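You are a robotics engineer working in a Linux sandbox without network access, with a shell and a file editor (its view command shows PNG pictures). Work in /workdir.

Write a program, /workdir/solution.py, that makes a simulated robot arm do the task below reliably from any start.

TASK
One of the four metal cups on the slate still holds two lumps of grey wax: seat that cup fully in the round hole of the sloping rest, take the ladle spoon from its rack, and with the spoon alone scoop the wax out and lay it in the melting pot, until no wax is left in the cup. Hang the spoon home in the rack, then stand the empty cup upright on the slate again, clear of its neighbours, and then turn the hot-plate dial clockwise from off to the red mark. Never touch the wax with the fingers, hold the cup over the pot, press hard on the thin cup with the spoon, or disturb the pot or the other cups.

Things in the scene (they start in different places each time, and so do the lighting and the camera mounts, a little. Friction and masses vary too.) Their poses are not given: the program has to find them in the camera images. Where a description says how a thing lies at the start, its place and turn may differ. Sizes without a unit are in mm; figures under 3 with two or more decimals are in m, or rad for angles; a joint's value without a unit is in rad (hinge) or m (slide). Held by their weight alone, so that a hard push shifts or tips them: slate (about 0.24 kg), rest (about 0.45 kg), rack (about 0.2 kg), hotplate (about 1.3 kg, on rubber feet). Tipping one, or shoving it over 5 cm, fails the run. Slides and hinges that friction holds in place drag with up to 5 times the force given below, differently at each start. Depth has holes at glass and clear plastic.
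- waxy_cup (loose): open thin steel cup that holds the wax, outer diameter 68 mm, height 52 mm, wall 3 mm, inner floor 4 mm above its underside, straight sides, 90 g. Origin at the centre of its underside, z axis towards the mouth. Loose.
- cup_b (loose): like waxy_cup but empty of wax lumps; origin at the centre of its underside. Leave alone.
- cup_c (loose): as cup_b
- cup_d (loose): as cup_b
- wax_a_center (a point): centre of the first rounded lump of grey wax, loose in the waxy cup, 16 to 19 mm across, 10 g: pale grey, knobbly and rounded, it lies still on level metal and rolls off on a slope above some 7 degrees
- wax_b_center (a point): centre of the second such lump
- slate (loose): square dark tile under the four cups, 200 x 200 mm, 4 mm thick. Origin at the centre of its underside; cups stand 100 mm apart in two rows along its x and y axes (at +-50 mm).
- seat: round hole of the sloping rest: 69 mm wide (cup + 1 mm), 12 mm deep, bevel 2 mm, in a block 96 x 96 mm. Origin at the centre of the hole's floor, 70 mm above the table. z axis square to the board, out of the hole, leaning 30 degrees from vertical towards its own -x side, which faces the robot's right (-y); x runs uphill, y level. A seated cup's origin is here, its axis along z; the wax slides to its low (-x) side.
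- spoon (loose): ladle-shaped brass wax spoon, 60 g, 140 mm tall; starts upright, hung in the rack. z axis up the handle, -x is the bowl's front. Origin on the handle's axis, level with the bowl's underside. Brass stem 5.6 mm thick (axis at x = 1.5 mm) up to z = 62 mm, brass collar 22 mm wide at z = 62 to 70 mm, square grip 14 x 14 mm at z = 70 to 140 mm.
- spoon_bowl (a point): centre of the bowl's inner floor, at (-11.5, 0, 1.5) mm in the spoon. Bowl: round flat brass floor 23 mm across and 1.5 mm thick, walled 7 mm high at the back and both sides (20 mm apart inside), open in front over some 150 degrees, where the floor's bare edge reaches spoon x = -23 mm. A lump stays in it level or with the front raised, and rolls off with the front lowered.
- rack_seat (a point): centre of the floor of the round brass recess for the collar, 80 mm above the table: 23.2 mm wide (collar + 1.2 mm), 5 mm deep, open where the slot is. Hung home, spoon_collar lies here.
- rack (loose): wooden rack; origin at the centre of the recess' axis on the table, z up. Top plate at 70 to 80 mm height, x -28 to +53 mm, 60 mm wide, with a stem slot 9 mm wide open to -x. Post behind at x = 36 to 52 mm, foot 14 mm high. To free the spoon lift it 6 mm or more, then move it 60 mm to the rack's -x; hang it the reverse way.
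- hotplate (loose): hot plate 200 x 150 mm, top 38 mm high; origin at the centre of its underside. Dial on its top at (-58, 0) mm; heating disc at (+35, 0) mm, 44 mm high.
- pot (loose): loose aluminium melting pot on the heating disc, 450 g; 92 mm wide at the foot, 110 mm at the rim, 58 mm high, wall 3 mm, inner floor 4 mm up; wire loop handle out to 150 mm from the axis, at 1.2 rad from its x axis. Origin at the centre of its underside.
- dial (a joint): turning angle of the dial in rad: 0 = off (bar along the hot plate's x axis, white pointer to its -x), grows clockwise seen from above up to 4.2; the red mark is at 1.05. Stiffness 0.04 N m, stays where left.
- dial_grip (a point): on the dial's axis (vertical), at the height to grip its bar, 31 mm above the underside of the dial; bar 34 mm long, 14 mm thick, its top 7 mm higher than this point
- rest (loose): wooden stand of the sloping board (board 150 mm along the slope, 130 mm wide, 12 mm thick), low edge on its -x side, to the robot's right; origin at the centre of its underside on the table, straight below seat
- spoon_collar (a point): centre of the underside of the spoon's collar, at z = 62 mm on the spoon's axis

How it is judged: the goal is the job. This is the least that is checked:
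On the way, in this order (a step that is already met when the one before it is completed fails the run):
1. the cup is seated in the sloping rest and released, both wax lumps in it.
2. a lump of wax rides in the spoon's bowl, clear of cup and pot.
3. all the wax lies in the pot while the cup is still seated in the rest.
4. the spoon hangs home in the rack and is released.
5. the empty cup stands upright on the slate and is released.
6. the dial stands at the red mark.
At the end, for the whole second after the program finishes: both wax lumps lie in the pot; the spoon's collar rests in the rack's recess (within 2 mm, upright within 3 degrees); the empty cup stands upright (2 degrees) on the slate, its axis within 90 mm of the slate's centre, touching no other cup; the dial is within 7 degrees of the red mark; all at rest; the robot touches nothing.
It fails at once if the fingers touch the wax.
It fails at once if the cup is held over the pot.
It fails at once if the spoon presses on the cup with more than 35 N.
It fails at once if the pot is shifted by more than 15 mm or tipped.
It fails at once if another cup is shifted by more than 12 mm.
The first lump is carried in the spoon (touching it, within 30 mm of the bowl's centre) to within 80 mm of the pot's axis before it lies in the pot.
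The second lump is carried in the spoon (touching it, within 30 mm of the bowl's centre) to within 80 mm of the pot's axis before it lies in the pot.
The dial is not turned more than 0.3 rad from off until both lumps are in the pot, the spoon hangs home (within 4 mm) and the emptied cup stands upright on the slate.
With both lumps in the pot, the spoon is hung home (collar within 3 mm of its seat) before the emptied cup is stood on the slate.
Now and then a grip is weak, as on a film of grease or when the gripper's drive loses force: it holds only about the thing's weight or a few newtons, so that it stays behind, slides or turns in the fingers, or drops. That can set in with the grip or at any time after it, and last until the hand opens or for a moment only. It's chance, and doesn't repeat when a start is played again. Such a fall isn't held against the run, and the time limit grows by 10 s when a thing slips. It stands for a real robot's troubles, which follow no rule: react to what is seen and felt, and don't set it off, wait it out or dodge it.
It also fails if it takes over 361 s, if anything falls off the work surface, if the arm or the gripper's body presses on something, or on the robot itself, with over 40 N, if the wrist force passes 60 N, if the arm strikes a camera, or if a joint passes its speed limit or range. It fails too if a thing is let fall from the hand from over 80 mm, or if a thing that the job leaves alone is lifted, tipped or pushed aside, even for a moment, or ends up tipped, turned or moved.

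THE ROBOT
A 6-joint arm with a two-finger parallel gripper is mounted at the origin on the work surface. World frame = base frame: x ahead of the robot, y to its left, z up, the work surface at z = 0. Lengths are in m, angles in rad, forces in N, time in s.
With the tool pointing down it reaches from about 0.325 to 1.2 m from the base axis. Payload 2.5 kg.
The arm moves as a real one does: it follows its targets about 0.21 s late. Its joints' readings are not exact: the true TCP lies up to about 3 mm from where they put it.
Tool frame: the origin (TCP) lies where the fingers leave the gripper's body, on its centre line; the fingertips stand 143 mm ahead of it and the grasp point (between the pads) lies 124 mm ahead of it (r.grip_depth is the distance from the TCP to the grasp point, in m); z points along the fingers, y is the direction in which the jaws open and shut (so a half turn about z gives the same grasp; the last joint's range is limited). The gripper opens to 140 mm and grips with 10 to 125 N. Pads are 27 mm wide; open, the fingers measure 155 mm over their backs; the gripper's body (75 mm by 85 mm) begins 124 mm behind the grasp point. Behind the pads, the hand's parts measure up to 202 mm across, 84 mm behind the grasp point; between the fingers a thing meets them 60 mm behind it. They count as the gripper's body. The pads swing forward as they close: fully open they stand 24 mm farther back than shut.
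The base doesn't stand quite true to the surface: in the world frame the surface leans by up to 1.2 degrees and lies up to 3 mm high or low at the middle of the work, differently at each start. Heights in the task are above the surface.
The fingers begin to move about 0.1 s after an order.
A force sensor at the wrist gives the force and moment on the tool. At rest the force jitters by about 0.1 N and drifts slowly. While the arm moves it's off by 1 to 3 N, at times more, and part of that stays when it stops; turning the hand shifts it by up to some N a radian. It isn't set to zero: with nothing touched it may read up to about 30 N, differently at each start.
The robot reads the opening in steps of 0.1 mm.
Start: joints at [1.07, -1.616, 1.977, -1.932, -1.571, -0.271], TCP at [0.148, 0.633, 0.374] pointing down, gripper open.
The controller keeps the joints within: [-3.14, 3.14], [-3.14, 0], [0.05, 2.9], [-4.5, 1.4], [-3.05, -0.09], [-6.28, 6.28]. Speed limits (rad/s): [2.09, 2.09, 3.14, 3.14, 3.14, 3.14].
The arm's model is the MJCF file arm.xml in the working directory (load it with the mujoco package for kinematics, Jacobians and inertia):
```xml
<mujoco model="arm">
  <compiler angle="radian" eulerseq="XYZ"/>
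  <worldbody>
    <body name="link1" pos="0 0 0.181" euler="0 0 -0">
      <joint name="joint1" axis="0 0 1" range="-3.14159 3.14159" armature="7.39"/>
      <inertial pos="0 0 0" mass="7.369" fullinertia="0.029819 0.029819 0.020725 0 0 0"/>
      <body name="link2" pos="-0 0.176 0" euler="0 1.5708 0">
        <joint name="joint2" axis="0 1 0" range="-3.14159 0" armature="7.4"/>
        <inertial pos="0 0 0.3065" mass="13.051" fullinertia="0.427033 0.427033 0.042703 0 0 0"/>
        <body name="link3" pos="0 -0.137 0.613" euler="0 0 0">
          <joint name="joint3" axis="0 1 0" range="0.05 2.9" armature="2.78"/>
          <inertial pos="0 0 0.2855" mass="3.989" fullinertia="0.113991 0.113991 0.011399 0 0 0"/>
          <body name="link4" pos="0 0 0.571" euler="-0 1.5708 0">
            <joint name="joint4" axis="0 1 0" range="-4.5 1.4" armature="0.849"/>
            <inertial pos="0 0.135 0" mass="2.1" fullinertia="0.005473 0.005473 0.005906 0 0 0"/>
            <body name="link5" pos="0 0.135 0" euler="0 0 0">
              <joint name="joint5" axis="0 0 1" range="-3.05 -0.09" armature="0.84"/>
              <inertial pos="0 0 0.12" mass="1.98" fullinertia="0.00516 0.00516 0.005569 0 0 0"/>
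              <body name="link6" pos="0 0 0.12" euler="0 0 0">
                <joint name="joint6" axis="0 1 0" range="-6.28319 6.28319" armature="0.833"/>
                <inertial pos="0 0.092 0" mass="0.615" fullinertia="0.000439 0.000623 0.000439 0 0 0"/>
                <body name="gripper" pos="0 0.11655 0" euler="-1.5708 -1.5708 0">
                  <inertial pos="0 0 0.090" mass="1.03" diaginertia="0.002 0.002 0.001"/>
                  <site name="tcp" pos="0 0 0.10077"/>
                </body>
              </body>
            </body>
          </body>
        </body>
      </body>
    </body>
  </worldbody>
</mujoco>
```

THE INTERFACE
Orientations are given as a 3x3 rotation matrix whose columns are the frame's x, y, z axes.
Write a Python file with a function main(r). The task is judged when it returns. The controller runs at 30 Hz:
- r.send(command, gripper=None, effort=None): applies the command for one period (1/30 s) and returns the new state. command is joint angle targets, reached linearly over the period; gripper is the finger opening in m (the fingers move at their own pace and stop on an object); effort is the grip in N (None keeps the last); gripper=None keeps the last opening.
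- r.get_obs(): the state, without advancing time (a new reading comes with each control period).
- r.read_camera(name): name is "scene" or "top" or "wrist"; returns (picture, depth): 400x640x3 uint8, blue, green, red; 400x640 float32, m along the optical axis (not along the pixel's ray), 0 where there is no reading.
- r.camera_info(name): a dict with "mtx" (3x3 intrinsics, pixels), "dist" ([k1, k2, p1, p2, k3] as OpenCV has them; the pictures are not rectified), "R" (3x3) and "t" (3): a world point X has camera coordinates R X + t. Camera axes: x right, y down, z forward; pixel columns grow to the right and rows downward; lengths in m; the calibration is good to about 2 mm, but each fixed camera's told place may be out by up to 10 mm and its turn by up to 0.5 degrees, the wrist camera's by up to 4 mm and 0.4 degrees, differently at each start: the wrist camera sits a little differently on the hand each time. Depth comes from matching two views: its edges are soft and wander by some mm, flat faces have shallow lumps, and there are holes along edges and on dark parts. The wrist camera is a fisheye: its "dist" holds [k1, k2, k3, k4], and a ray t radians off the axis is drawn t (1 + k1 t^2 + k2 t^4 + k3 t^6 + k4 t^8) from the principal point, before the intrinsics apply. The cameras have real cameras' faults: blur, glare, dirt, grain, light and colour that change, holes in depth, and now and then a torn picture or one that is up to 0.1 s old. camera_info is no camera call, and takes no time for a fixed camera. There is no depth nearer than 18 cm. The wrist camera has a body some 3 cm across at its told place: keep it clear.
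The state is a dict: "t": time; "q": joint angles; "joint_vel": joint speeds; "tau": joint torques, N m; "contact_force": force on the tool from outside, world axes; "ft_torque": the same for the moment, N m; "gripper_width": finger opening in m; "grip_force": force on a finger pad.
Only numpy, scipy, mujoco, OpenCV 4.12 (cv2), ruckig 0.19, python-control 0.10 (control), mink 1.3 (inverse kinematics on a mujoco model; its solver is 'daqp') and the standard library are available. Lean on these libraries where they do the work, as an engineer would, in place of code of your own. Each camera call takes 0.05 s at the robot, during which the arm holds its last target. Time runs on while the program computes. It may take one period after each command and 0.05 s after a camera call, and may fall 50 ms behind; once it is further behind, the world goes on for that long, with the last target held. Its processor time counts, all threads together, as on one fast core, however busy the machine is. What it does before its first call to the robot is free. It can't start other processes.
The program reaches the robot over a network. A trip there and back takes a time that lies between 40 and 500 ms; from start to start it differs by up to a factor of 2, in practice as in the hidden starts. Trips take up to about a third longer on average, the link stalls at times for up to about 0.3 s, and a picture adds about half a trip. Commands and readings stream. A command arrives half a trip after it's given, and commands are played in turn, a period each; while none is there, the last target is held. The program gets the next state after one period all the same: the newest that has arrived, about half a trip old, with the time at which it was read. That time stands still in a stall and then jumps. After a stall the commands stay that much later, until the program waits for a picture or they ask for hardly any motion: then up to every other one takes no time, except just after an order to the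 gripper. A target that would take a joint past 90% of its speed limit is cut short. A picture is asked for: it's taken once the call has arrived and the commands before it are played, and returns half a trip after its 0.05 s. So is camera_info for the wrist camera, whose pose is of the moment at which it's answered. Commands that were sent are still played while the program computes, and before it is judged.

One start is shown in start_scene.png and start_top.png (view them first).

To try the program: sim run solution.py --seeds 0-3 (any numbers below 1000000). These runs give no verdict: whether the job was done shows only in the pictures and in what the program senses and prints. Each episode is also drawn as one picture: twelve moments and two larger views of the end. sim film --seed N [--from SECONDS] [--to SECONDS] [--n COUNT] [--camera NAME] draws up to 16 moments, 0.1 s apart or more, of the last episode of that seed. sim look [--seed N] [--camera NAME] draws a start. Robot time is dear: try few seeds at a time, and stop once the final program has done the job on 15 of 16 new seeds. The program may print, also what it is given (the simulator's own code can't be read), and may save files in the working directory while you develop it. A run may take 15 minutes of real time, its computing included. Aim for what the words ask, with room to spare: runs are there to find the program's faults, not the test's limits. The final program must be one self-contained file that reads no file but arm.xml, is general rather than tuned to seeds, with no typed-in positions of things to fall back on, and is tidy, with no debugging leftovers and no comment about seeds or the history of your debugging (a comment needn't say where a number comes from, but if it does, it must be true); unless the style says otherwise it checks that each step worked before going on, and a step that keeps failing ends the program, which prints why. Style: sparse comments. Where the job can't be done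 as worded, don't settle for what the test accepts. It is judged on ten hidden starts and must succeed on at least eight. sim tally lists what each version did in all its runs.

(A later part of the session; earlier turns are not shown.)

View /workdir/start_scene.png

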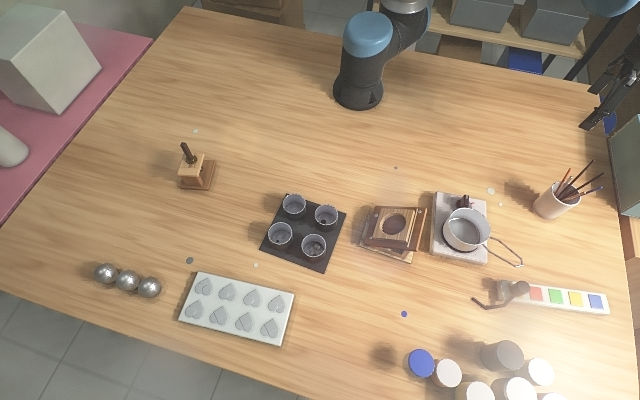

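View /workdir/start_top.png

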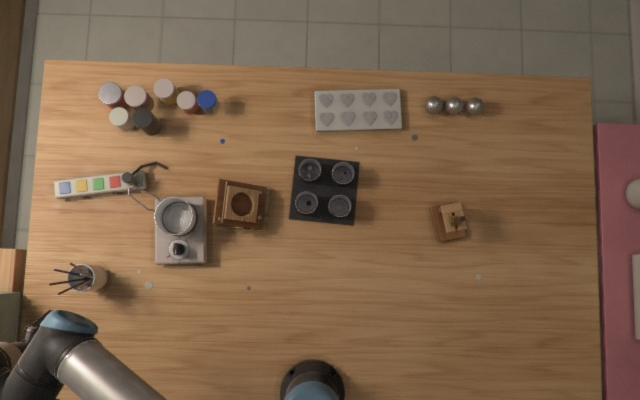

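```bash
cd /workdir; cat > solution.py <<'E'
"""Scoops the wax from a cup into the melting pot, tidies up and turns the hot plate on.

The fixed cameras find the things roughly. Exact poses, also of what is in the hand,
come from fitting known shapes to the wrist camera's depth.
"""
from collections import namedtuple

import cv2
import mink
import mujoco
import numpy as np
import ruckig
from scipy.ndimage import gaussian_filter, label
from scipy.optimize import least_squares
from scipy.spatial import cKDTree
from scipy.spatial.transform import Rotation

DT = 1 / 30
MM = 1e-3
DEG = np.pi / 180
UP = np.array([0.0, 0.0, 1.0])


class Failed(Exception):
    """The job cannot go on."""


class Trouble(Exception):
    """A step went wrong and may be tried again."""


# ---------------------------------------------------------------- frames

def pose(p=(0, 0, 0), rotvec=(0, 0, 0)):
    T = np.eye(4)
    T[:3, :3] = cv2.Rodrigues(np.asarray(rotvec, float))[0]
    T[:3, 3] = p
    return T


def shift(x=0.0, y=0.0, z=0.0):
    return pose((x, y, z))


def rot_y(a):
    return pose(rotvec=(0, a, 0))


def rot_z(a):
    return pose(rotvec=(0, 0, a))


def inv(T):
    out = np.eye(4)
    out[:3, :3] = T[:3, :3].T
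    out[:3, 3] = -T[:3, :3].T @ T[:3, 3]
    return out


def apply(T, points):
    return np.asarray(points) @ T[:3, :3].T + T[:3, 3]


def rotvec(T):
    return Rotation.from_matrix(T[:3, :3]).as_rotvec()


def yaw(T):
    return np.arctan2(T[1, 0], T[0, 0])


def blend(A, B, s):
    T = A @ pose(rotvec=s * rotvec(inv(A) @ B))
    T[:3, 3] = A[:3, 3] + s * (B[:3, 3] - A[:3, 3])
    return T


def headed(T, direction):
    """T turned about its own z axis until its x axis points along a direction."""
    d = T[:3, :3].T @ direction
    return T @ rot_z(np.arctan2(d[1], d[0]))


def lean(A, B=np.eye(4)):
    return np.arccos(np.clip(A[:3, 2] @ B[:3, 2], -1, 1))


def distance(A, B):
    return np.linalg.norm(A[:3, 3] - B[:3, 3])


def close_to(A, B, mm, degrees):
    return distance(A, B) < mm * MM and lean(A, B) < degrees * DEG


# ---------------------------------------------------------------- arm

class Arm:
    def __init__(self, r):
        self.r = r
        self.model = mujoco.MjModel.from_xml_path("arm.xml")
        self.data = mujoco.MjData(self.model)
        self.config = mink.Configuration(self.model)
        self.task = mink.FrameTask("tcp", "site", position_cost=1.0, orientation_cost=0.5)
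        self.limits = [mink.ConfigurationLimit(self.model)]
        self.obs = r.get_obs()
        self.q = np.array(self.obs["q"])
        self.target = self.fk(self.q)
        self.holding = 0.0  # width of the thing in the hand

    def fk(self, q):
        self.data.qpos[:] = q
        mujoco.mj_kinematics(self.model, self.data)
        T = np.eye(4)
        T[:3, :3] = self.data.site_xmat[0].reshape(3, 3)
        T[:3, 3] = self.data.site_xpos[0]
        return T

    def ik(self, T):
        self.config.update(self.q)
        self.task.set_target(mink.SE3.from_matrix(T))
        for _ in range(8):
            step = mink.solve_ik(self.config, [self.task], 1.0, "daqp", damping=1e-9, limits=self.limits)
            self.config.integrate_inplace(step, 1.0)
            if np.abs(step).max() < 2e-3:
                break
        if np.linalg.norm(self.task.compute_error(self.config)) > 1e-3:
            raise Failed("a pose is out of the arm's reach")
        return self.config.q.copy()

    def send(self, T=None, **gripper):
        if T is not None:
            self.q, self.target = self.ik(T), T
        self.obs = self.r.send(self.q, **gripper)
        if self.obs["gripper_width"] < self.holding - 7 * MM:
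            self.holding = 0.0
            raise Trouble("the thing fell out of the hand")
        return self.obs

    def follow(self, path, speed, accel, stop=None):
        """Runs along path(s) for s from 0 to 1; True if stop() cut it short."""
        otg, inp, out = ruckig.Ruckig(1, DT), ruckig.InputParameter(1), ruckig.OutputParameter(1)
        inp.current_position, inp.target_position = [0.0], [1.0]
        inp.max_velocity, inp.max_acceleration, inp.max_jerk = [speed], [accel], [6 * accel]
        while True:
            result = otg.update(inp, out)
            self.send(path(out.new_position[0]))
            if stop and stop():
                break
            if result != ruckig.Result.Working:
                if stop and self.settle(stop):
                    break
                return False
            out.pass_to_input(inp)
        self.send(self.fk(self.obs["q"]))
        return True

    def move(self, goal, speed=0.35, accel=0.8, about=np.eye(4), stop=None):
        """Moves the tool to the goal so that the frame `about`, fixed to the tool, goes straight."""
        A, B, back = self.target @ about, goal @ about, inv(about)
        length = max(distance(A, B), 0.25 * np.linalg.norm(rotvec(inv(A) @ B)), 1 * MM)
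        return self.follow(lambda s: blend(A, B, s) @ back, speed / length, accel / length, stop)

    def settle(self, stop=None):
        for _ in range(35):
            self.send()
            if stop and stop():
                return True
            if np.abs(self.obs["q"] - self.q).max() < 6e-4:
                break
        return False

    def guard(self, limit):
        """A test for whether the wrist force has changed by more than the limit since now."""
        self.settle()
        rest = self.obs["contact_force"].copy()
        return lambda: np.linalg.norm(self.obs["contact_force"] - rest) > limit

    def feel(self, goal, limit, speed=0.03, about=np.eye(4)):
        """Moves slowly; False if it had to stop on meeting something."""
        return not self.move(goal, speed, 0.2, about, self.guard(limit))

    def travel(self, goal, height=0.33):
        """Goes to above the goal, keeping the tool at least at the height."""
        if self.target[2, 3] < height - 0.01:
            self.move(shift(z=height - self.target[2, 3]) @ self.target)
        turn = (yaw(goal) - yaw(self.target) + np.pi) % (2 * np.pi) - np.pi
        if abs(self.q[5] - turn) > 5.4:
            # The last joint would run out of range: go the long way round.
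            for _ in range(2):
                self.move(self.target @ rot_z((turn - np.sign(turn) * 2 * np.pi) / -3))
        self.move(shift(z=max(0, height - goal[2, 3])) @ goal)

    def grip(self, width):
        self.send(gripper=width)
        history = []
        for _ in range(150):
            self.send()
            if not history or self.obs["t"] > history[-1][0]:
                history.append((self.obs["t"], self.obs["gripper_width"]))
            now = history[-1][1]
            started = abs(now - history[0][1]) > 0.5 * MM or len(history) > 30
            stalled = started and len(history) > 5 and abs(now - history[-6][1]) < 0.15 * MM
            if stalled or abs(now - width) < 0.5 * MM:
                break
        return self.obs["gripper_width"]

    def release(self, opening, back):
        self.holding = 0.0
        self.grip(opening)
        self.move(self.target @ shift(z=-back))


# ---------------------------------------------------------------- coarse search
# A relief gives a thing's height in mm over (x, y) in mm, and where that is to be compared.

MAP_CELL, MAP_CORNER, MAP_SHAPE = 5 * MM, np.array([0.2, -0.75]), (180, 300)


def box(x, y, x0, x1, half_y):
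    return (x > x0) & (x < x1) & (abs(y) < half_y)


def slate_relief(x, y):
    ring = abs(np.hypot(abs(x) - 50, abs(y) - 50) - 33) < 8
    return np.where(ring, 38, 6), box(x, y, -110, 110, 110)


def rest_relief(x, y):
    block = box(x, y, -45, 38, 48) & (np.hypot(x + 5, y) > 33)
    return (70 + 0.577 * x) * box(x, y, -65, 68, 65) + 12 * block, box(x, y, -85, 88, 85)


def rack_relief(x, y):
    h = np.select([np.hypot(x, y) < 9, box(x, y, -29, 54, 31), box(x, y, -52, 56, 47)], [145, 78, 14])
    return h, box(x, y, -75, 95, 75)


def hotplate_relief(x, y):
    d = np.hypot(x - 35, y)
    h = np.select([d < 46, d < 56, box(x, y, -75, -41, 9), box(x, y, -100, 100, 75)], [48, 95, 72, 38])
    return h, box(x, y, -115, 115, 90)


def pixel_rays(info):
    grid = np.stack(np.meshgrid(np.arange(640.0), np.arange(400.0)), -1).reshape(-1, 1, 2)
    undistort = cv2.fisheye.undistortPoints if len(info["dist"]) == 4 else cv2.undistortPoints
    xy = undistort(grid, info["mtx"], info["dist"]).reshape(400, 640, 2)
    return np.float32(np.dstack([xy, np.ones((400, 640))]))


def fit_table(points, bands):
    """Fits z = a x + b y + c to the most common level of the points."""
    A, z = np.c_[points[:, :2], np.ones(len(points))], points[:, 2]
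    plane = np.array([0, 0, np.median(z)])
    for band in bands:
        near = np.abs(z - A @ plane) < band
        plane = np.linalg.lstsq(A[near], z[near], rcond=None)[0]
    return plane


def height_over(plane, points):
    return points[:, 2] - points[:, :2] @ plane[:2] - plane[2]


def height_map(r, camera):
    info = r.camera_info(camera)
    rays = pixel_rays(info)
    depths = [r.read_camera(camera)[1] for _ in range(2)]
    P = np.vstack([((rays * d[..., None])[d > 0] - info["t"]) @ info["R"] for d in depths])
    index = np.floor((P[:, :2] - MAP_CORNER) / MAP_CELL).astype(int)
    keep = ((index >= 0) & (index < MAP_SHAPE)).all(1) & (P[:, 2] > -0.05) & (P[:, 2] < 0.25)
    P, index = P[keep], index[keep]
    plane = fit_table(P[::10], (0.025, 0.012, 0.007, 0.006))
    H = np.full(MAP_SHAPE, -99, np.float32)
    np.maximum.at(H, tuple(index.T), height_over(plane, P) / MM)
    seen = H > -20
    smooth = gaussian_filter(H * seen, 1.2) / (gaussian_filter(np.float32(seen), 1.2) + 1e-6)
    return np.where(seen, smooth, H), plane


def relief_misfit(H, h, mask):
    def correlate(image, kernel):
        return cv2.filter2D(np.float32(image), -1, np.float32(kernel), borderType=cv2.BORDER_CONSTANT)

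    seen, h = H > -20, gaussian_filter(np.float32(h), 1.2) * mask
    energy = correlate(seen, h * h)
    misfit = energy + correlate(seen * H * H, mask) - 2 * correlate(seen * H, h)
    return np.float32(np.where(energy > 0.4 * (h * h).sum(), np.minimum(misfit / (energy + 1), 1), 1))


def coarse_search(r):
    """Rough poses of the slate, the rest, the rack and the hot plate."""
    (top, top_plane), (side, side_plane) = height_map(r, "top"), height_map(r, "scene")
    gx, gy = np.mgrid[-30:31, -30:31] * MAP_CELL / MM
    poses = []
    for name, relief, span in (("slate", slate_relief, 90), ("rest", rest_relief, 360),
                               ("rack", rack_relief, 360), ("hot plate", hotplate_relief, 360)):
        matches = []
        for a in np.arange(0, span, 7.5) * DEG:
            h, mask = relief(gx * np.cos(a) + gy * np.sin(a), gy * np.cos(a) - gx * np.sin(a))
            # The two cameras may disagree about a place by a centimetre or two.
            misfit = (relief_misfit(side, h, mask) + cv2.erode(relief_misfit(top, h, mask), np.ones((9, 9)))) / 2
            i = np.unravel_index(misfit.argmin(), MAP_SHAPE)
            matches.append((misfit[i], *(MAP_CORNER + (np.array(i) + 0.5) * MAP_CELL), a))
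        misfit, x, y, a = min(matches)
        if misfit > 0.35:
            raise Trouble(f"the {name} was not found")
        poses.append(shift(x, y, (top_plane + side_plane) @ (x, y, 1) / 2) @ rot_z(a))
    return poses


# ---------------------------------------------------------------- shapes
# Shapes and clouds are rows of (x, y, z, nx, ny, nz). The sizes below are in mm.

def spaced(a, b, step):
    n = max(1, round(abs(b - a) / step))
    return a + (np.arange(n) + 0.5) / n * (b - a)


def cuboid(xs, ys, zs, step=1.5):
    rows, spans = [], (xs, ys, zs)
    for axis in range(3):
        for side in (0, 1):
            axes = [[s[side]] if i == axis else spaced(*s, step) for i, s in enumerate(spans)]
            points = np.stack(np.meshgrid(*axes), -1).reshape(-1, 3)
            rows.append(np.c_[points * MM, np.tile(np.eye(3)[axis] * (2 * side - 1), (len(points), 1))])
    return np.vstack(rows)


def table_patch(half_x, half_y, step):
    S = cuboid((-half_x, half_x), (-half_y, half_y), (-1, 0), step)
    return S[S[:, 5] > 0]


def lathe(profile, x=0.0, step=1.5):
    """Turns a profile of (radius, z) about a vertical axis; its outside lies to the left of the way it runs."""
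    rows = []
    for a, b in zip(np.array(profile[:-1], float), np.array(profile[1:], float)):
        length = np.linalg.norm(b - a)
        dr, dz = (b - a) / length
        for along in spaced(0, length, step):
            r, z = a + along * np.array([dr, dz])
            t = spaced(0, 2 * np.pi, step / max(r, step))
            c, s, one = np.cos(t), np.sin(t), np.ones_like(t)
            rows.append(np.c_[(x + r * c) * MM, r * s * MM, z * MM * one, -dz * c, -dz * s, dr * one])
    return np.vstack(rows)


def placed(T, S):
    return np.c_[apply(T, S[:, :3]), S[:, 3:] @ T[:3, :3].T]


def radius(P, x=0.0):
    return np.hypot(P[:, 0] - x, P[:, 1])


def outside(S, x0, x1, half_y):
    return S[~box(S[:, 0] / MM, S[:, 1] / MM, x0, x1, half_y)]


def seat_shape():
    block = cuboid((-48, 48), (-48, 48), (0, 12))
    board = outside(cuboid((-75, 75), (-65, 65), (-12, 0), 2), -48, 48, 48)
    hole = lathe([(0, 0), (34.5, 0), (34.5, 10), (36.5, 12)])
    return np.vstack([block[radius(block) > 36.5 * MM], board, hole])


def rack_shape():
    plate = outside(cuboid((-28, 53), (-30, 30), (70, 80)), -29, 26, 4.5)
    foot = cuboid((-50, 60), (-45, 45), (0, 14), 2)
    post = cuboid((36, 52), (-25, 25), (14, 70), 2)
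    return np.vstack([plate[radius(plate) > 17 * MM], foot, post, outside(table_patch(85, 75, 3), -52, 62, 47)])


def bowl_shape():
    wall = lathe([(10, 1.5), (10, 7), (11.5, 7), (11.5, 0)], -11.5, 1)
    return np.vstack([lathe([(0, 1.5), (11.5, 1.5), (11.5, 0), (0, 0)], -11.5, 1), wall[wall[:, 0] > -14.5 * MM]])


def hotplate_shape():
    body = cuboid((-100, 100), (-75, 75), (4, 38), 2.5)
    body = body[(radius(body, 35 * MM) > 56 * MM) & (radius(body, -58 * MM) > 33 * MM)]
    return np.vstack([body, outside(table_patch(130, 105, 4), -104, 104, 79)])


CUP = lathe([(0, 4), (31, 4), (31, 52), (34, 52), (34, 0)])
STANDING_CUP = np.vstack([CUP, lathe([(34, 0), (46, 0)])])
SEAT = seat_shape()
BOARD = SEAT[radius(SEAT) > 42 * MM]
RACK = rack_shape()
HANDLE = np.vstack([cuboid((-7, 7), (-7, 7), (70, 140), 1), lathe([(8, 70), (11, 70), (11, 62)], step=1)])
SPOON = np.vstack([HANDLE, bowl_shape(), lathe([(2.8, 62), (2.8, 7)], 1.5, 1)])
HOTPLATE = hotplate_shape()
POT = lathe([(0, 4), (44, 4), (52, 58), (55, 58), (46, 0)], step=2)
BAR = cuboid((-17, 17), (-7, 7), (14, 38), 1)
LUMP_RADIUS = 8.7 * MM


# ---------------------------------------------------------------- fitting

# Which of a shape's three shifts and three turns a fit may change.
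FREE = (1, 1, 1, 1, 1, 1)
ROUND = (1, 1, 1, 1, 1, 0)
UPRIGHT = (1, 1, 1, 0, 0, 1)
PLANE = (0, 0, 1, 1, 1, 0)


def surface_cloud(depth, rays):
    valid = np.float32(depth > 0)
    smooth = rays * (cv2.GaussianBlur(depth, (0, 0), 1) / (cv2.GaussianBlur(valid, (0, 0), 1) + 1e-6))[..., None]
    # Steep jumps in depth are smeared edges, not surfaces.
    far, near = cv2.dilate(depth, np.ones((3, 3))), cv2.erode(depth + 9 * (1 - valid), np.ones((3, 3)))
    keep = (depth > 0) & (far - near < 0.06 * depth)
    normals = np.cross(cv2.Sobel(smooth, -1, 0, 1)[keep], cv2.Sobel(smooth, -1, 1, 0)[keep])
    normals /= np.linalg.norm(normals, axis=1, keepdims=True) + 1e-12
    return np.c_[rays[keep] * depth[keep, None], normals]


def register(shape, T, clouds, slack, give=FREE, samples=8000):
    """Fits a shape that lies within slack of T to a list of (cloud, eye), by point-to-plane ICP.

    Returns the pose, and the shape's normals at the points that lie on it.
    """
    low, high = shape[:, :3].min(0) - slack - 2 * MM, shape[:, :3].max(0) + slack + 2 * MM
    sets = []
    for cloud, eye in clouds:
        P = apply(inv(T), cloud[:, :3])
        P = placed(inv(T), cloud[((P > low) & (P < high)).all(1)])
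        facing = ((apply(inv(T), eye) - shape[:, :3]) * shape[:, 3:]).sum(1) > 0
        sets.append((P[np.random.default_rng(0).permutation(len(P))[:samples]], shape[facing]))
    free = np.flatnonzero(give)
    damping = np.diag(np.repeat([2, 2e-3], 3)[free])
    D = np.eye(4)
    for gate, stride, rounds in ((slack + 2 * MM, 5, 5), (slack / 2 + 2 * MM, 4, 4), (2.5 * MM, 1, 5)):
        # Normals count in the pairing, so that walls are not paired with floors.
        scale = np.repeat([1, 0.8 * gate], 3)
        trees = [cKDTree(S * scale) for _, S in sets]
        for _ in range(rounds):
            rows = []
            for (P, S), tree in zip(sets, trees):
                Q = placed(D, P[::stride])
                apart, index = tree.query(Q * scale, distance_upper_bound=gate + 0.7 * MM)
                hit = np.isfinite(apart)
                rows.append(np.c_[Q[hit, :3], S[index[hit]]])
            Q, M, N = np.split(np.vstack(rows), 3, axis=1)
            if len(Q) < 10:
                return T, N
            error = ((Q - M) * N).sum(1)
            weight = np.clip(1 - (error / gate) ** 2, 0, 1) ** 2
            J = np.c_[N, np.cross(Q, N)][:, free]
            step = np.zeros(6)
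            step[free] = -np.linalg.solve(J.T @ (J * weight[:, None]) + damping, J.T @ (weight * error))
            D = pose(step[:3], step[3:]) @ D
    return T @ inv(D), N[abs(error) < 1.5 * MM]


def support(normals):
    """How many points hold a fit in its least certain direction."""
    return np.linalg.eigvalsh(normals.T @ normals)[0]


def find_lumps(cloud, reach):
    """Centres of the lumps in a cloud given in the frame of the cup or the pot."""
    P = cloud[(radius(cloud) < reach) & (cloud[:, 2] > 12 * MM) & (cloud[:, 2] < 34 * MM) & (cloud[:, 5] > 0.3), :3]
    lumps = []
    while len(P) > 40 and len(lumps) < 2:
        centre = P[cKDTree(P).query_ball_point(P, 7 * MM, return_length=True).argmax()]
        for _ in range(4):
            near = np.linalg.norm(P - centre, axis=1) < 10 * MM
            centre = P[near].mean(0)
        if near.sum() < 40:
            break
        fit = least_squares(lambda c: (np.linalg.norm(P[near] - c, axis=1) - LUMP_RADIUS) / MM,
                            centre - (0, 0, 6 * MM), loss="soft_l1", x_scale=MM)
        if np.median(abs(fit.fun)) < 1.2:
            lumps.append(fit.x)
        P = P[~near & (np.linalg.norm(P - fit.x, axis=1) > LUMP_RADIUS + 2.5 * MM)]
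    return np.reshape(lumps, (-1, 3))


def clusters(points, least):
    cells = np.floor((points[:, :2] - points[:, :2].min(0, initial=1)) / (4 * MM)).astype(int)
    counts = np.zeros(cells.max(0, initial=0) + 1)
    np.add.at(counts, tuple(cells.T), 1)
    labels = label(cv2.dilate(np.uint8(counts > 5), np.ones((3, 3))))[0][tuple(cells.T)]
    return [points[labels == i] for i in np.unique(labels) if i and (labels == i).sum() > least]


def cup_guesses(points):
    middle = (np.percentile(points, 2, axis=0) + np.percentile(points, 98, axis=0)) / 2
    return [shift(*middle[:2], np.percentile(points[:, 2], 95) - 52 * MM)]


def spoon_guesses(points):
    middle = points.mean(0)
    axis = np.linalg.eigh(np.cov(points.T))[1][:, 2]
    guesses = []
    for z in (axis, -axis):
        top = middle + z * np.percentile((points - middle) @ z, 99) - 4 * MM * UP
        T = pose(top, Rotation.align_vectors([z], [UP])[0].as_rotvec()) @ shift(z=-140 * MM)
        guesses += [T @ rot_z(a) for a in np.arange(8) * np.pi / 4]
    return guesses


# ---------------------------------------------------------------- the job

RED_MARK = 1.05
SEAT_IN_REST = shift(z=70 * MM) @ rot_y(-30 * DEG)
SPOON_IN_RACK = shift(z=18 * MM)
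POT_IN_HOTPLATE = shift(35 * MM, 0, 44 * MM)
DIAL_IN_HOTPLATE = shift(-58 * MM, 0, 44 * MM)
SPOON_EDGE = shift(-23 * MM)
SPOON_COLLAR = shift(z=62 * MM)

# Tool poses in the frame of a thing: pointing down, with the camera on the thing's -x side.
HAND = rot_y(np.pi)
CUP_GRIP = shift(z=160 * MM) @ HAND
SPOON_GRIP = shift(z=224 * MM) @ HAND
DIAL_GRIP = shift(z=166 * MM) @ HAND
CUP_OPENING, SPOON_OPENING, DIAL_OPENING = 88 * MM, 45 * MM, 32 * MM

View = namedtuple("View", "cloud tool")


def edge_at_wall(y, pitch):
    """The x in the cup at which the bowl's front edge lies when the bowl touches the low wall."""
    t = np.linspace(-np.pi / 2, np.pi / 2, 61)
    wall = -np.sqrt((31 * MM) ** 2 - (y + 11.5 * MM * np.sin(t)) ** 2)
    return (wall - 11.5 * MM * np.cos(pitch) * (1 - np.cos(t))).max()


def hand_is_clear(tool, obstacles):
    x, y, z = apply(inv(tool), obstacles).T / MM
    fingers = (abs(x) < 16) & (abs(y) < 26) & (z < 143)
    linkage = (abs(x) < 24) & (abs(y) < 68) & (z < 92)
    body = (abs(x) < 90) & (abs(y) < 60) & (z < 0)
    return (fingers | linkage | body).sum() < 60


class Job:
    def __init__(self, r):
        self.r = r
        self.arm = Arm(r)
        info = r.camera_info("wrist")
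        self.rays = pixel_rays(info)
        self.mount = inv(self.arm.target) @ inv(np.vstack([np.c_[info["R"], info["t"]], [0, 0, 0, 1]]))
        self.slate = self.seat = self.rack = self.hotplate = self.pot = None
        self.cup = self.place = self.spoon = None
        self.other_cups = []
        self.held = np.eye(4)  # the held thing in the tool's frame
        self.effort = self.slips = 0
        self.loaded = False
        self.in_pot = np.zeros((0, 3))

    def say(self, text):
        print(f"[{self.arm.obs['t']:5.1f} s] {text}")

    # ------------------------------------------------------------ seeing

    def look(self, tool=None):
        if tool is not None:
            self.arm.move(tool)
        self.arm.settle()
        depth = self.r.read_camera("wrist")[1]
        tool = self.arm.fk(self.arm.send()["q"])
        return View(surface_cloud(depth, self.rays), tool)

    def clouds(self, views):
        cameras = [view.tool @ self.mount for view in views]
        return [(placed(C, view.cloud), C[:3, 3]) for C, view in zip(cameras, views)]

    def cloud_in(self, frame, view):
        return placed(inv(frame) @ view.tool @ self.mount, view.cloud)

    def overhead(self, T, height):
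        """The tool pose that puts the camera about on the z axis of T."""
        return T @ shift(z=height) @ HAND @ shift(*-self.mount[:3, 3] + (12 * MM, 0, 0))

    def from_both_sides(self, T, height, aside):
        """Two views of T that show its walls."""
        tools = [self.overhead(T @ shift(-0.015, y), height) for y in (aside, -aside)]
        tools.sort(key=lambda tool: distance(tool, self.arm.target))
        self.arm.travel(tools[0], 0.37 if self.arm.holding else 0.33)
        return [self.look(tool) for tool in tools]

    def fit(self, name, shape, T, views, slack, give=FREE, least=50):
        clouds = self.clouds(views)
        if slack > 10 * MM:
            T = register(shape, T, clouds, slack, give, 4000)[0]
        T, normals = register(shape, T, clouds, min(slack, 6 * MM), give)
        if support(normals) < least:
            raise Trouble(f"the {name} cannot be made out")
        return T

    def in_hand(self, view, shape, starts=(), least=100):
        """Measures how the thing lies between the pads; False if it has moved there."""
        cloud = self.cloud_in(view.tool, view)
        half = self.arm.obs["gripper_width"] / 2
        fingers = (abs(cloud[:, 1]) > half - 0.5 * MM) & (cloud[:, 2] < 146 * MM) & (abs(cloud[:, 0]) < 18 * MM)
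        near = np.linalg.norm(cloud[:, :3] - (0, 0, 0.17), axis=1) < 0.13
        clouds = [(cloud[near & ~fingers], self.mount[:3, 3])]

        def fit(T, S, slack, samples=8000):
            # The pads leave two shifts and the turn about the line between them.
            jaws = abs(T[1, :3]) > 0.7
            T, normals = register(S, T, clouds, slack, np.r_[~jaws, jaws], samples)
            walls = (normals[:, :2] ** 2).sum()
            return T, walls, min(len(normals), 4 * walls)

        before, pads = self.held, shift(z=0.12)
        held, walls, _ = fit(before, shape, 5 * MM)
        if len(starts) or walls < 4 * least or not close_to(held, before, 2.5, 1.5):
            starts = starts or [pads @ rot_y(a * DEG) @ inv(pads) @ shift(z=slide * MM) @ before
                                for a in (0, -10, 10, -20, 20, -32, 32, -45, 45) for slide in (0, 12, 24, 36)]
            best = max((fit(T, shape[::2], 9 * MM, 2000) for T in [held, *starts]), key=lambda f: f[2])
            held, walls, _ = fit(best[0], shape, 4 * MM)
        if walls < least:
            raise Trouble("the thing in the hand cannot be made out")
        self.held = held
        if close_to(held, before, 2.5, 1.5):
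            return True
        self.say(f"it moved in the fingers by {distance(held, before) / MM:.0f} mm, {lean(held, before) / DEG:.0f} deg")
        self.slips += 1
        self.arm.send(effort=1.6 * self.effort)
        return False

    def search(self, name, shape, guesses, known):
        """Finds a dropped thing among the points near the hand that no known thing explains."""
        spot = (self.arm.target @ self.held)[:2, 3]
        above = shift(*spot, self.slate[2, 3]) @ rot_z(yaw(self.arm.target) + np.pi)
        clouds = self.clouds(self.from_both_sides(above, 0.46, 0.08))
        plane = fit_table(np.vstack([c[c[:, 2] < self.slate[2, 3] + 0.02, :3][::20] for c, _ in clouds]),
                          (0.015, 0.006, 0.002, 0.002))
        known = [*known, (SEAT, self.seat), (RACK, self.rack), (HOTPLATE, self.hotplate), (POT, self.pot),
                 *((CUP, T) for T in self.other_cups)]
        tree = cKDTree(np.vstack([apply(T, S[:, :3]) for S, T in known]))
        loose, obstacles = [], []
        for cloud, eye in clouds:
            height = height_over(plane, cloud)
            cloud = cloud[(height > 6.5 * MM) & (height < 0.21) & (np.linalg.norm(cloud[:, :2] - spot, axis=1) < 0.3)]
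            obstacles.append(cloud[:, :3])
            loose.append((cloud[np.isinf(tree.query(cloud[:, :3], distance_upper_bound=4 * MM)[0])], eye))
        fits = [register(shape[::2], T, loose, 14 * MM, FREE, 1500)
                for points in clusters(np.vstack([c[:, :3] for c, _ in loose]), 500) for T in guesses(points)]
        fits.sort(key=lambda f: -len(f[1]))
        fits = [register(shape, T, loose, 4 * MM) for T, _ in fits[:6]]
        if not fits or max(len(f[1]) for f in fits) < 700:
            raise Trouble(f"the {name} was not found")
        T = max(fits, key=lambda f: len(f[1]))[0]
        obstacles = np.vstack(obstacles)
        return T, obstacles[cKDTree(apply(T, shape[:, :3])).query(obstacles)[0] > 6 * MM], plane

    # ------------------------------------------------------------ survey

    def find_things(self):
        self.slate, rest, self.rack, self.hotplate = coarse_search(self.r)
        self.seat, self.pot = rest @ SEAT_IN_REST, self.hotplate @ POT_IN_HOTPLATE

    def fit_cups(self, view):
        spots = [shift(x * MM, y * MM, 4 * MM) for x in (-50, 50) for y in (-50, 50)]
        group = np.vstack([placed(spot, CUP[::3]) for spot in spots])
        self.slate = self.fit("group of cups", group, self.slate, [view], 22 * MM, UPRIGHT)
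        return [self.fit("cup", STANDING_CUP, self.slate @ spot, [view], 12 * MM, ROUND) for spot in spots]

    def see_seat(self):
        return self.from_both_sides(self.seat, 0.34, 0.085)

    def fit_seat(self, views, slack):
        self.seat = headed(self.fit("rest", SEAT, self.seat, views, slack, least=30), UP)

    def calibrate(self, sightings):
        """Corrects the camera's mount so that landmarks seen from several tool poses coincide."""
        groups = [[(view.tool, apply(inv(view.tool @ self.mount), marks)) for view, marks in group]
                  for group in sightings]

        def residuals(x):
            mount, rows = self.mount @ pose(x[:3] * MM, x[3:] * DEG), [x[:3] / 15, x[3:] / 1.5]
            for group in groups:
                P = np.array([apply(tool @ mount, marks) for tool, marks in group]) / MM
                rows.append((P - P.mean(0)).ravel())
            return np.concatenate(rows)

        fit = least_squares(residuals, np.zeros(6), loss="soft_l1", f_scale=0.5)
        if fit.fun.std() > 1.5:
            raise Trouble("the wrist camera's views do not agree")
        self.mount = self.mount @ pose(fit.x[:3] * MM, fit.x[3:] * DEG)

    def survey(self):
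        uphill = yaw(self.seat)
        self.arm.travel(self.overhead(shift(*self.pot[:3, 3]) @ rot_z(uphill + 135 * DEG), 0.39))
        pot_view = self.look()
        cup_marks, seat_marks = [], []
        for turn in (170, 85, 0):
            above = shift(*self.slate[:3, 3]) @ rot_z(uphill + turn * DEG) @ shift(-0.035)
            view = self.look(self.overhead(above, 0.35))
            cups = self.fit_cups(view)
            cup_marks.append((view, [apply(T, (0, 0, 30 * MM)) for T in cups]))
        self.arm.travel(self.overhead(self.seat @ rot_y(45 * DEG), 0.34))
        for view in [self.look(), *self.see_seat()]:
            self.fit_seat([view], 20 * MM)
            seat_marks.append((view, apply(self.seat, [(0, 0, z * MM) for z in (-30, 10, 50)])))
        self.calibrate([cup_marks, seat_marks])

        self.fit_seat([view for view, _ in seat_marks[1:]], 8 * MM)
        self.pot = self.fit("pot", POT, self.pot, [pot_view], 20 * MM, ROUND)
        views = [view for view, _ in cup_marks]
        cups = [self.fit("cup", STANDING_CUP, T, views, 8 * MM, ROUND) for T in cups]
        counts = [sum(len(find_lumps(self.cloud_in(T, view), 29 * MM)) for view in views) for T in cups]
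        if max(counts) < 2:
            raise Trouble("no cup shows any wax")
        self.cup = self.place = headed(cups.pop(np.argmax(counts)), self.seat[:3, 0])
        self.other_cups = cups

    # ------------------------------------------------------------ holding

    def grasp(self, T, grip, size, opening, effort, above):
        arm = self.arm
        self.held, self.effort, self.slips = inv(grip), effort, 0
        arm.send(gripper=opening, effort=effort)
        arm.move(T @ grip @ shift(z=-above))
        if not arm.feel(T @ grip, 8, 0.06):
            raise Trouble("the fingers met something on the way")
        for width in np.arange(opening, size - 3 * MM, -1.2 * MM):
            arm.send(gripper=width)
        if abs(arm.grip(0.0) - size) > 5 * MM:
            raise Trouble("the fingers did not close on it")
        arm.holding = size

    def carrying(self, T):
        """The tool pose that brings the held thing to T."""
        return T @ inv(self.held)

    def lift_to(self, height, speed=0.35, accel=0.8):
        arm = self.arm
        arm.move(shift(z=max(0.0, height - (arm.target @ self.held)[2, 3])) @ arm.target, speed, accel)

    # ------------------------------------------------------------ cup

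    def check_cup(self):
        return self.in_hand(self.look(), CUP, least=400)

    def take_cup(self):
        arm = self.arm
        arm.send(gripper=CUP_OPENING)
        arm.travel(self.cup @ shift(z=0.06) @ CUP_GRIP, 0.28)
        self.grasp(self.cup, CUP_GRIP, 66 * MM, CUP_OPENING, 30, 0.035)
        arm.feel(self.carrying(self.cup @ shift(z=0.016)), 15)
        self.check_cup()
        if not close_to(self.held, inv(CUP_GRIP), 5, 4):
            arm.feel(self.carrying(self.cup), 5, 0.015)
            arm.holding = 0.0
            raise Trouble("the cup slid in the fingers")

    def line_up(self, T, check, speed):
        """Brings the held thing to T; False if it keeps moving in the fingers."""
        for _ in range(3):
            arrived = self.arm.feel(self.carrying(T), 8, speed, self.held)
            if check() and arrived:
                return True
        return False

    def stand_cup(self):
        arm = self.arm
        self.lift_to(self.place[2, 3] + 0.085)
        arm.move(self.carrying(self.place @ shift(z=0.09)), 0.25, 0.6, self.held)
        self.check_cup()
        self.line_up(self.place @ shift(z=0.01), self.check_cup, 0.08)
        arm.feel(self.carrying(self.place @ shift(z=0.5 * MM)), 5, 0.009)
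        self.cup = self.place
        arm.release(CUP_OPENING, 0.06)

    def see_seated_cup(self):
        """Returns a view of the cup in the rest, whether it is fully seated, and the lumps in it."""
        for aside in (0, 0.03, -0.03):
            self.arm.travel(self.overhead(self.seat @ shift(y=aside), 0.39), 0.35)
            view = self.look()
            self.cup = self.fit("cup", CUP, self.seat, [view], 14 * MM, ROUND)
            lumps = find_lumps(self.cloud_in(self.cup, view), 29 * MM)
            if len(lumps) + len(self.in_pot) >= 2:
                break
        board = self.fit("rest", BOARD, self.seat, [view], 8 * MM, PLANE, 0)
        x, y, z = (inv(board) @ self.cup)[:3, 3]
        seated = abs(z) < 1.5 * MM and lean(board, self.cup) < 2 * DEG
        if seated:
            self.seat = board @ shift(x, y)
        return view, seated, lumps

    def seat_cup(self):
        arm = self.arm
        if not close_to(self.cup, self.seat, 1.5, 1.5):
            self.take_cup()
            self.lift_to(self.place[2, 3] + 0.09)
            arm.move(self.carrying(self.seat @ shift(-0.04, 0, 0.06)), 0.25, 0.6, self.held)
            self.check_cup()
            if lean(self.held, inv(CUP_GRIP)) > 10 * DEG:
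                raise Trouble("the cup turned in the fingers")
            if self.line_up(self.seat @ shift(z=0.018), self.check_cup, 0.08):
                arm.feel(self.carrying(self.seat @ shift(z=0.3 * MM)), 7, 0.009)
            if distance(arm.target @ self.held, self.seat) > 4 * MM:
                arm.move(shift(*self.seat[:3, 2] * 0.04) @ arm.target, 0.1)
                raise Trouble("the cup would not go into the hole")
            arm.release(CUP_OPENING, 0.05)
        _, seated, lumps = self.see_seated_cup()
        if not seated:
            raise Trouble("the cup is not fully seated")
        if len(lumps) < 2:
            raise Failed("the seated cup does not show both lumps")

    def return_cup(self):
        arm = self.arm
        if close_to(self.cup, self.seat, 10, 10):
            arm.send(gripper=CUP_OPENING)
            self.see_seated_cup()
        if not close_to(self.cup, self.place, 8, 2):
            self.take_cup()
            arm.move(self.carrying(self.cup @ shift(z=0.055)))
            self.stand_cup()
        self.cup = self.fit("cup", STANDING_CUP, self.place, [self.look(self.overhead(self.place, 0.34))], 12 * MM, ROUND)
        if not close_to(self.cup, self.place, 8, 2):
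            raise Trouble("the cup does not stand in its place")

    def recover_cup(self):
        """Frees the hand and finds the cup again."""
        if self.arm.holding:
            self.stand_cup()
            self.fit_seat(self.see_seat(), 20 * MM)
            self.arm.travel(self.overhead(self.place, 0.34))
            self.cup = self.fit("cup", CUP, self.place, [self.look()], 14 * MM, ROUND)
            return
        last = self.cup
        self.arm.release(CUP_OPENING, 0.0)
        cup = self.search("cup", CUP, lambda points: [last, self.seat, *cup_guesses(points)], [])[0]
        if lean(cup) > 5 * DEG and not close_to(cup, self.seat, 25, 25):
            raise Failed("the cup has fallen over")
        self.cup = headed(cup, self.seat[:3, 0])

    # ------------------------------------------------------------ spoon

    def check_spoon(self, view=None):
        view = view or self.look()
        steady = self.in_hand(view, SPOON)
        P = self.cloud_in(view.tool @ self.held, view)
        z = P[radius(P, -12.5 * MM) < 8 * MM, 2]
        if ((z > 9 * MM) & (z < 25 * MM)).sum() > 60:
            self.loaded = True
        elif (abs(z - 1.5 * MM) < 2.5 * MM).sum() > 150:
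            self.loaded = False
        return steady

    def see_rack(self):
        views = self.from_both_sides(self.rack @ shift(z=0.08) @ rot_z(45 * DEG), 0.38, 0.14)
        self.rack = self.fit("rack", RACK, self.rack, views, 20 * MM)
        return views

    def see_hung_spoon(self):
        """Finds the spoon on the rack, if it is there; True if it hangs home."""
        self.arm.send(gripper=SPOON_OPENING)
        views = self.see_rack()
        home = self.rack @ SPOON_IN_RACK
        try:
            self.spoon = self.fit("spoon", HANDLE, home, views, 14 * MM)
        except Trouble:
            self.spoon = None
            return False
        return close_to(self.spoon @ SPOON_COLLAR, home @ SPOON_COLLAR, 1.6, 2.2)

    def take_spoon(self):
        arm = self.arm
        self.grasp(self.spoon, SPOON_GRIP, 13 * MM, SPOON_OPENING, 60, 0.07)
        arm.feel(shift(z=0.011) @ arm.target, 10)
        self.check_spoon()
        if not close_to(self.held, inv(SPOON_GRIP), 4, 3):
            arm.feel(self.carrying(self.spoon), 5, 0.01)
            arm.holding = 0.0
            raise Trouble("the spoon slid in the fingers")
        arm.feel(shift(*self.rack[:3, 0] * -0.065) @ arm.target, 6, 0.05)
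        self.check_spoon()
        self.lift_to(0.15)

    def pick_up_spoon(self):
        """Takes a dropped spoon by its grip, as nearly along the handle as there is room for."""
        arm = self.arm
        cup = [(CUP, self.cup)]
        spoon, obstacles, plane = self.search("spoon", SPOON, spoon_guesses, cup)
        frame = headed(spoon, -UP) if lean(spoon) > 15 * DEG else spoon
        corners = np.array([(x, 0, 0.143) for x in (-0.0135, 0.0135)])
        for tilt in (45, 30):
            askew = max(0.0, lean(spoon) - tilt * DEG)
            tool = frame @ shift(z=0.112) @ rot_y(-askew) @ shift(z=0.125) @ HAND
            low = 2 * MM - height_over(plane, apply(tool, corners)).min()
            tool = tool @ shift(z=max(0.0, low) / tool[2, 2])
            if hand_is_clear(tool, obstacles):
                break
        else:
            raise Failed("there is no room to pick up the dropped spoon")
        arm.grip(32 * MM)
        arm.travel(tool @ shift(z=-0.06), 0.33)
        self.grasp(frame, inv(frame) @ tool, 13 * MM, 32 * MM, 75, 0.06)
        arm.feel(shift(z=0.02) @ arm.target, 15)
        arm.move(shift(z=0.15) @ arm.target, 0.15)
        # The pads roll the square grip onto one of its faces.
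        roll = round(yaw(inv(frame) @ spoon) / (np.pi / 2))
        starts = [self.held @ rot_z((roll + k) * np.pi / 2) for k in (-1, 1, 2)]
        self.held = self.held @ rot_z(roll * np.pi / 2)
        self.in_hand(self.look(), SPOON, [self.held, *starts])
        self.loaded = False

    def put_spoon_in_rack(self):
        arm = self.arm
        self.lift_to(0.15, 0.1, 0.3)
        self.check_spoon(self.see_rack()[-1])
        home = self.rack @ SPOON_IN_RACK
        above = self.carrying(home @ shift(-0.065, 0, 0.12))
        arm.travel(above)
        arm.move(above)
        self.line_up(home @ shift(-0.065, 0, 0.011), self.check_spoon, 0.15)
        if not arm.feel(self.carrying(home @ shift(z=0.011)), 5, 0.05):
            arm.move(self.carrying(home @ shift(-0.065, 0, 0.011)), 0.05)
            raise Trouble("the spoon would not go into the slot")
        arm.feel(self.carrying(home @ shift(z=0.7 * MM)), 4, 0.008)
        arm.release(SPOON_OPENING, 0.08)

    def hang_spoon(self):
        """Gets the spoon home from wherever it is."""
        arm = self.arm
        if not arm.holding:
            arm.release(SPOON_OPENING, 0.0)
            last = arm.target @ self.held
            if distance(last, self.rack) > 0.06 + last[2, 3] or not self.see_hung_spoon():
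                if distance(last, self.rack) > 0.06 + last[2, 3] or self.spoon is None:
                    self.pick_up_spoon()
                else:
                    self.take_spoon()
        if arm.holding:
            self.put_spoon_in_rack()
            if not self.see_hung_spoon():
                raise Trouble("the spoon does not hang home")

    # ------------------------------------------------------------ wax

    def bowl(self, frame, x, y, z, pitch):
        """The tool pose that puts the bowl's front edge at a place, with the front raised by the pitch."""
        return frame @ shift(x, y, z) @ rot_y(pitch) @ inv(self.held @ SPOON_EDGE)

    def scoop(self, lumps, misses):
        """Slides the bowl downhill under a lump, then up the cup's wall while raising its front."""
        arm, floor = self.arm, self.cup @ shift(z=4 * MM)
        dip, raised, skim = -3 * DEG, 47 * DEG, 0.4 * MM
        # Of two lumps take the outer one, with the bowl's side wall passing between them.
        bearings = np.arctan2(lumps[:, 1], -lumps[:, 0])
        outer = abs(bearings).argmax()
        swing = np.clip(np.clip(bearings[outer], -0.5, 0.5) - bearings[outer], -0.35, 0.35)
        lane, lumps = floor @ rot_z(swing), apply(rot_z(-swing), lumps)
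        side = np.sign(lumps[outer, 1] - lumps[:, 1].mean())
        y = np.clip(lumps[outer, 1] + (1.3 * side + (0, 1.5, -1.5)[misses % 3]) * MM, -14 * MM, 14 * MM)
        start = min(lumps[:, 0].max() + 12.5 * MM, np.sqrt((27 * MM) ** 2 - y ** 2) - 24.5 * MM)

        def rise(s, gap):
            pitch, keep = dip + s * (raised - dip), np.clip(2 - 2 * s, 0, 1)
            keep = keep ** 2 * (3 - 2 * keep)
            height = skim + 0.04 * (1 - (1 - min(s, 1)) ** 1.4)
            return self.bowl(floor @ rot_z(swing * keep), edge_at_wall(y * keep, pitch) + gap, y * keep, height, pitch)

        arm.move(self.bowl(lane, start, y, 0.06, dip))
        if not self.check_spoon():
            return
        pressed, gap = arm.guard(3.5 + min(misses, 3)), 0.8 * MM
        blocked = (arm.move(self.bowl(lane, start, y, 0.005, dip), 0.05, 0.2, stop=pressed)
                   or arm.move(self.bowl(lane, start, y, skim, dip), 0.008, 0.2, stop=pressed))
        if not blocked and arm.move(rise(0, gap), 0.008, 0.2, stop=pressed):
            gap = (inv(lane) @ arm.target @ self.held @ SPOON_EDGE)[0, 3] - edge_at_wall(y, dip) + 0.5 * MM
            blocked = gap > 4 * MM
            arm.move(rise(0, gap + blocked * 5 * MM), 0.02)
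        if blocked or arm.follow(lambda s: rise(s, gap), 0.35, 0.8, arm.guard(9)):
            self.say("the spoon was blocked in the cup")
            arm.move(shift(*lane[:3, 0] * 2 * MM) @ arm.target, 0.02)
            arm.move(shift(*lane[:3, 2] * 0.07) @ arm.target, 0.06, 0.2)
        else:
            arm.move(self.bowl(floor, -0.027, 0, 0.085, raised), 0.07, 0.2)
            self.loaded = True
        self.check_spoon()

    def see_pot(self, expected):
        for aside in (0, 0.03, -0.03):
            self.pot = headed(self.pot, self.seat[:3, 0])
            self.arm.travel(self.overhead(self.pot @ shift(y=aside), 0.42), 0.35)
            view = self.look()
            self.pot = self.fit("pot", POT, self.pot, [view], 8 * MM, ROUND)
            self.in_pot = max(find_lumps(self.cloud_in(self.pot, view), 43 * MM), self.in_pot, key=len)
            if len(self.in_pot) >= expected:
                break
        return view

    def lay_in_pot(self):
        arm, carry, before = self.arm, 17 * DEG, len(self.in_pot)
        floor = headed(self.pot, self.seat[:3, 0]) @ shift(z=4 * MM)
        spots = [r * np.array([np.cos(a), np.sin(a)]) for r in (0, 0.011, 0.022) for a in np.arange(8) * np.pi / 4]
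        room = [min([0.028, *np.linalg.norm(self.in_pot[:, :2] - spot, axis=1)]) for spot in spots]
        x, y = spots[np.argmax(room)] - (11.5 * MM, 0)
        self.lift_to(0.19, 0.1, 0.3)
        arm.move(self.bowl(floor, x, y, 0.13, carry), 0.2, 0.3, self.held)
        if not self.check_spoon():
            arm.move(self.bowl(floor, x, y, 0.1, carry), 0.1, 0.3, self.held)
            if not self.check_spoon():
                raise Trouble("the spoon keeps moving in the fingers")
        edge = self.held @ SPOON_EDGE
        if arm.feel(self.bowl(floor, x, y, 0.03, carry), 5, 0.08, edge):
            arm.feel(self.bowl(floor, x, y, 0.005, -22 * DEG), 7, 0.12, edge)
            arm.move(self.bowl(floor, x, y, 0.025, -25 * DEG), 0.05, 0.3, edge)
        arm.move(self.bowl(floor, x, y, 0.1, 0), 0.2, 0.5, edge)
        self.check_spoon(self.see_pot(before + 1))
        if len(self.in_pot) > before:
            self.loaded = False
        self.say(f"lumps in the pot: {len(self.in_pot)}")

    def check_grip(self):
        weak = self.arm.obs["grip_force"] < self.effort / 3
        if weak or self.slips > 1 or not close_to(self.held, inv(SPOON_GRIP), 12, 5):
            raise Trouble("the spoon needs a fresh grip")

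    def move_wax(self):
        if self.spoon is None:
            self.see_hung_spoon()
        if self.spoon is None:
            raise Trouble("the spoon was not found in the rack")
        self.take_spoon()
        misses = 0
        while misses < 6:
            if not self.loaded:
                self.check_grip()
                view, seated, lumps = self.see_seated_cup()
                self.check_spoon(view)
                if not seated:
                    raise Failed("the cup has come out of its seat")
                if not len(lumps):
                    break
                self.check_grip()
                self.scoop(lumps, misses)
            before = len(self.in_pot)
            if self.loaded:
                self.lay_in_pot()
                if self.loaded:
                    raise Trouble("the lump did not leave the spoon")
            misses = 0 if len(self.in_pot) > before else misses + 1
        else:
            raise Failed("the wax will not come out of the cup")
        if len(self.in_pot) < 2:
            self.see_pot(2)
        if len(self.in_pot) < 2:
            raise Failed("a lump is neither in the cup nor in the pot")

    # ------------------------------------------------------------ dial

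    def see_dial(self, heading):
        views = self.from_both_sides(self.hotplate @ DIAL_IN_HOTPLATE @ rot_z(heading), 0.37, 0.14)
        self.hotplate = self.fit("hot plate", HOTPLATE, self.hotplate, views, 20 * MM)
        axis, clouds = self.hotplate @ DIAL_IN_HOTPLATE, self.clouds(views)
        fits = [register(BAR, axis @ rot_z(-a), clouds, 4 * MM, UPRIGHT) for a in np.arange(-0.35, 1.8, 0.35)]
        bar = max(fits, key=lambda f: (f[1][:, :2] ** 2).sum())[0]
        bar = self.fit("dial", BAR, bar, views, 2 * MM, UPRIGHT, 10)
        return bar, -yaw(inv(axis) @ bar)

    def turn_dial(self):
        arm = self.arm
        arm.send(gripper=DIAL_OPENING)
        for heading in (40, -30, -30, -30):
            bar, angle = self.see_dial(heading * DEG)
            self.say(f"the dial stands at {angle / DEG:.1f} deg")
            if abs(angle - RED_MARK) < 3 * DEG:
                return
            self.grasp(bar, DIAL_GRIP, 13 * MM, DIAL_OPENING, 30, 0.05)
            arm.feel(bar @ rot_z(angle - RED_MARK) @ DIAL_GRIP, 25, 0.15)
            arm.release(DIAL_OPENING, 0.07)
        raise Failed("the dial will not come to the red mark")

    # ------------------------------------------------------------ sequence

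    def persist(self, name, step, recover=None):
        for attempt in range(5):
            try:
                if attempt and recover:
                    recover()
                step()
                return self.say(f"done: {name}")
            except Trouble as why:
                self.say(f"trouble: {why}")
                reason = why
        raise Failed(f"could not {name}: {reason}")

    def run(self):
        self.persist("find the things", self.find_things)
        self.persist("survey them closely", self.survey)
        self.persist("seat the cup", self.seat_cup, self.recover_cup)
        self.persist("move the wax", self.move_wax, self.hang_spoon)
        self.persist("hang the spoon", self.hang_spoon)
        self.persist("return the cup", self.return_cup, self.recover_cup)
        self.persist("turn the dial", self.turn_dial, lambda: self.arm.release(DIAL_OPENING, 0.07))


def main(r):
    cv2.setNumThreads(1)
    try:
        Job(r).run()
    except Failed as why:
        print("Stopped:", why)
E
python - <<'E'
s=open('solution.py').read()
def between(a,b,new):
    global s
    i=s.index(a); j=s.index(b,i); s=s[:i]+new+s[j:]
# remember where the thing was last held
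s=s.replace('''        self.holding = 0.0  # width of the thing in the hand
''','''        self.holding = 0.0  # width of the thing in the hand
        self.last_held = self.target  # where the tool was when it last held something
''')
s=s.replace('''            raise Trouble("the thing fell out of the hand")
''','''            raise Trouble("the thing fell out of the hand")
        if self.holding:
            self.last_held = self.fk(self.obs["q"])
''')
s=s.replace('''"""Finds a dropped thing among the points near the hand that no known thing explains."""
        spot = (self.arm.target @ self.held)[:2, 3]''','''"""Finds a dropped thing among the points that no known thing explains."""
        spot = self.last_seen[:2, 3]''')
s=s.replace('''    def carrying(self, T):''','''    @property
    def last_seen(self):
        return self.arm.last_held @ self.held

    def carrying(self, T):''')
s=s.replace('''        self.held, self.effort, self.slips = inv(grip), effort, 0
''','''        self.held, self.effort, self.slips = inv(grip), effort, 0
        arm.last_held = T @ grip
''')
between('''        if not arm.holding:
            arm.release(SPOON_OPENING, 0.0)''','''    # ------------------------------------------------------------ wax''','''        if not arm.holding:
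            arm.release(SPOON_OPENING, 0.0)
            at_rack = self.spoon is None or np.linalg.norm((self.last_seen - self.rack)[:2, 3]) < 0.04
            if at_rack and self.see_hung_spoon():
                return
            if at_rack and self.spoon is not None:
                self.take_spoon()
            else:
                self.pick_up_spoon()
        self.put_spoon_in_rack()
        if not self.see_hung_spoon():
            raise Trouble("the spoon does not hang home")

''')
s=s.replace('''        cup = [(CUP, self.cup)]
        spoon, obstacles, plane = self.search("spoon", SPOON, spoon_guesses, cup)''','''        spoon, obstacles, plane = self.search("spoon", SPOON, spoon_guesses, [(CUP, self.cup)])''')
open('solution.py','w').write(s)
E
rm -f base.py perc.py job.py bp.py
cat >> hooks.py <<'E'

def show(T): return f"{np.round(T[:3,3]*1e3,1)} tilt {np.round(T[:2,2]/DEG,2)} yaw {yaw(T)/DEG:.2f}"
_ih=Job.in_hand
def ih(self,*a,**k):
    x=_ih(self,*a,**k); self.say(f"   held {show(self.held)} grip {self.arm.obs['grip_force']:.0f} w {self.arm.obs['gripper_width']*1e3:.1f}"); return x
Job.in_hand=ih
_se=Job.search
def se(self,*a,**k):
    x=_se(self,*a,**k); self.say(f"   search {show(x[0])} lean {lean(x[0])/DEG:.0f}"); return x
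Job.search=se
_su=support
def support(n):
    x=_su(n)
    if x<150 and sys._getframe(1).f_locals.get('least'): print('   low support',sys._getframe(1).f_locals.get('name'),round(x))
    return x
_fe=Arm.feel
def fe(self,*a,**k):
    x=_fe(self,*a,**k)
    if not x: print('   felt something',self.obs['t'],sys._getframe(1).f_code.co_name)
    return x
Arm.feel=fe
E
cat > mk.sh <<'E'
cat solution.py hooks.py > dev.py
E
cat > inj.py <<'E'

# development only: imitate slips by easing the jaws, to exercise the recovery code
PLAN = __PLAN__
_init=Job.__init__
def init(self,r):
    _init(self,r); self.arm.job=self
    self.arm.plan=PLAN[int(self.r.camera_info('top')['t'][0]*1e6)%1 if len(PLAN)==1 else pick()]; print('PLAN',self.arm.plan); self.arm.ev=None
def pick():
    for i in range(len(PLAN)):
        try: os.close(os.open(f'd/lock{i}',os.O_CREAT|os.O_EXCL)); return i
        except FileExistsError: pass
Job.__init__=init
_gr=Job.grasp
def gr(self,T,grip,size,*a):
    _gr(self,T,grip,size,*a); arm=self.arm; arm.n=getattr(arm,'n',0)+1
    for n,delay,frames,extra in arm.plan:
        if n==arm.n: arm.ev=[arm.obs['t']+delay,frames,size+extra]
Job.grasp=gr
_sd=Arm.send
def sd(self,T=None,**k):
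    ev=getattr(self,'ev',None)
    if ev and self.obs['t']>ev[0] and self.holding:
        ev[1]-=1; k['gripper']=ev[2] if ev[1]>=0 else 0.0
        if ev[1]<0: self.ev=None; print('INJECTED',self.obs['t'])
    return _sd(self,T,**k)
Arm.send=sd
E
cat > mki.sh <<'E'
rm -f d/lock*; sed "s/__PLAN__/$1/" inj.py | cat solution.py hooks.py - > devi.py
E
sh mk.sh; sh mki.sh "[[(1,0.0,32,.004),(3,0.0,25,.004)],[(2,3.6,15,.006)],[(2,7.0,15,.006)],[(1,2.2,12,.006),(3,10.5,3,.002)]]"; sim run devi.py --seeds 0,8,9,10 > o3.txt; grep -v "held" o3.txt | cut -c1-170
```

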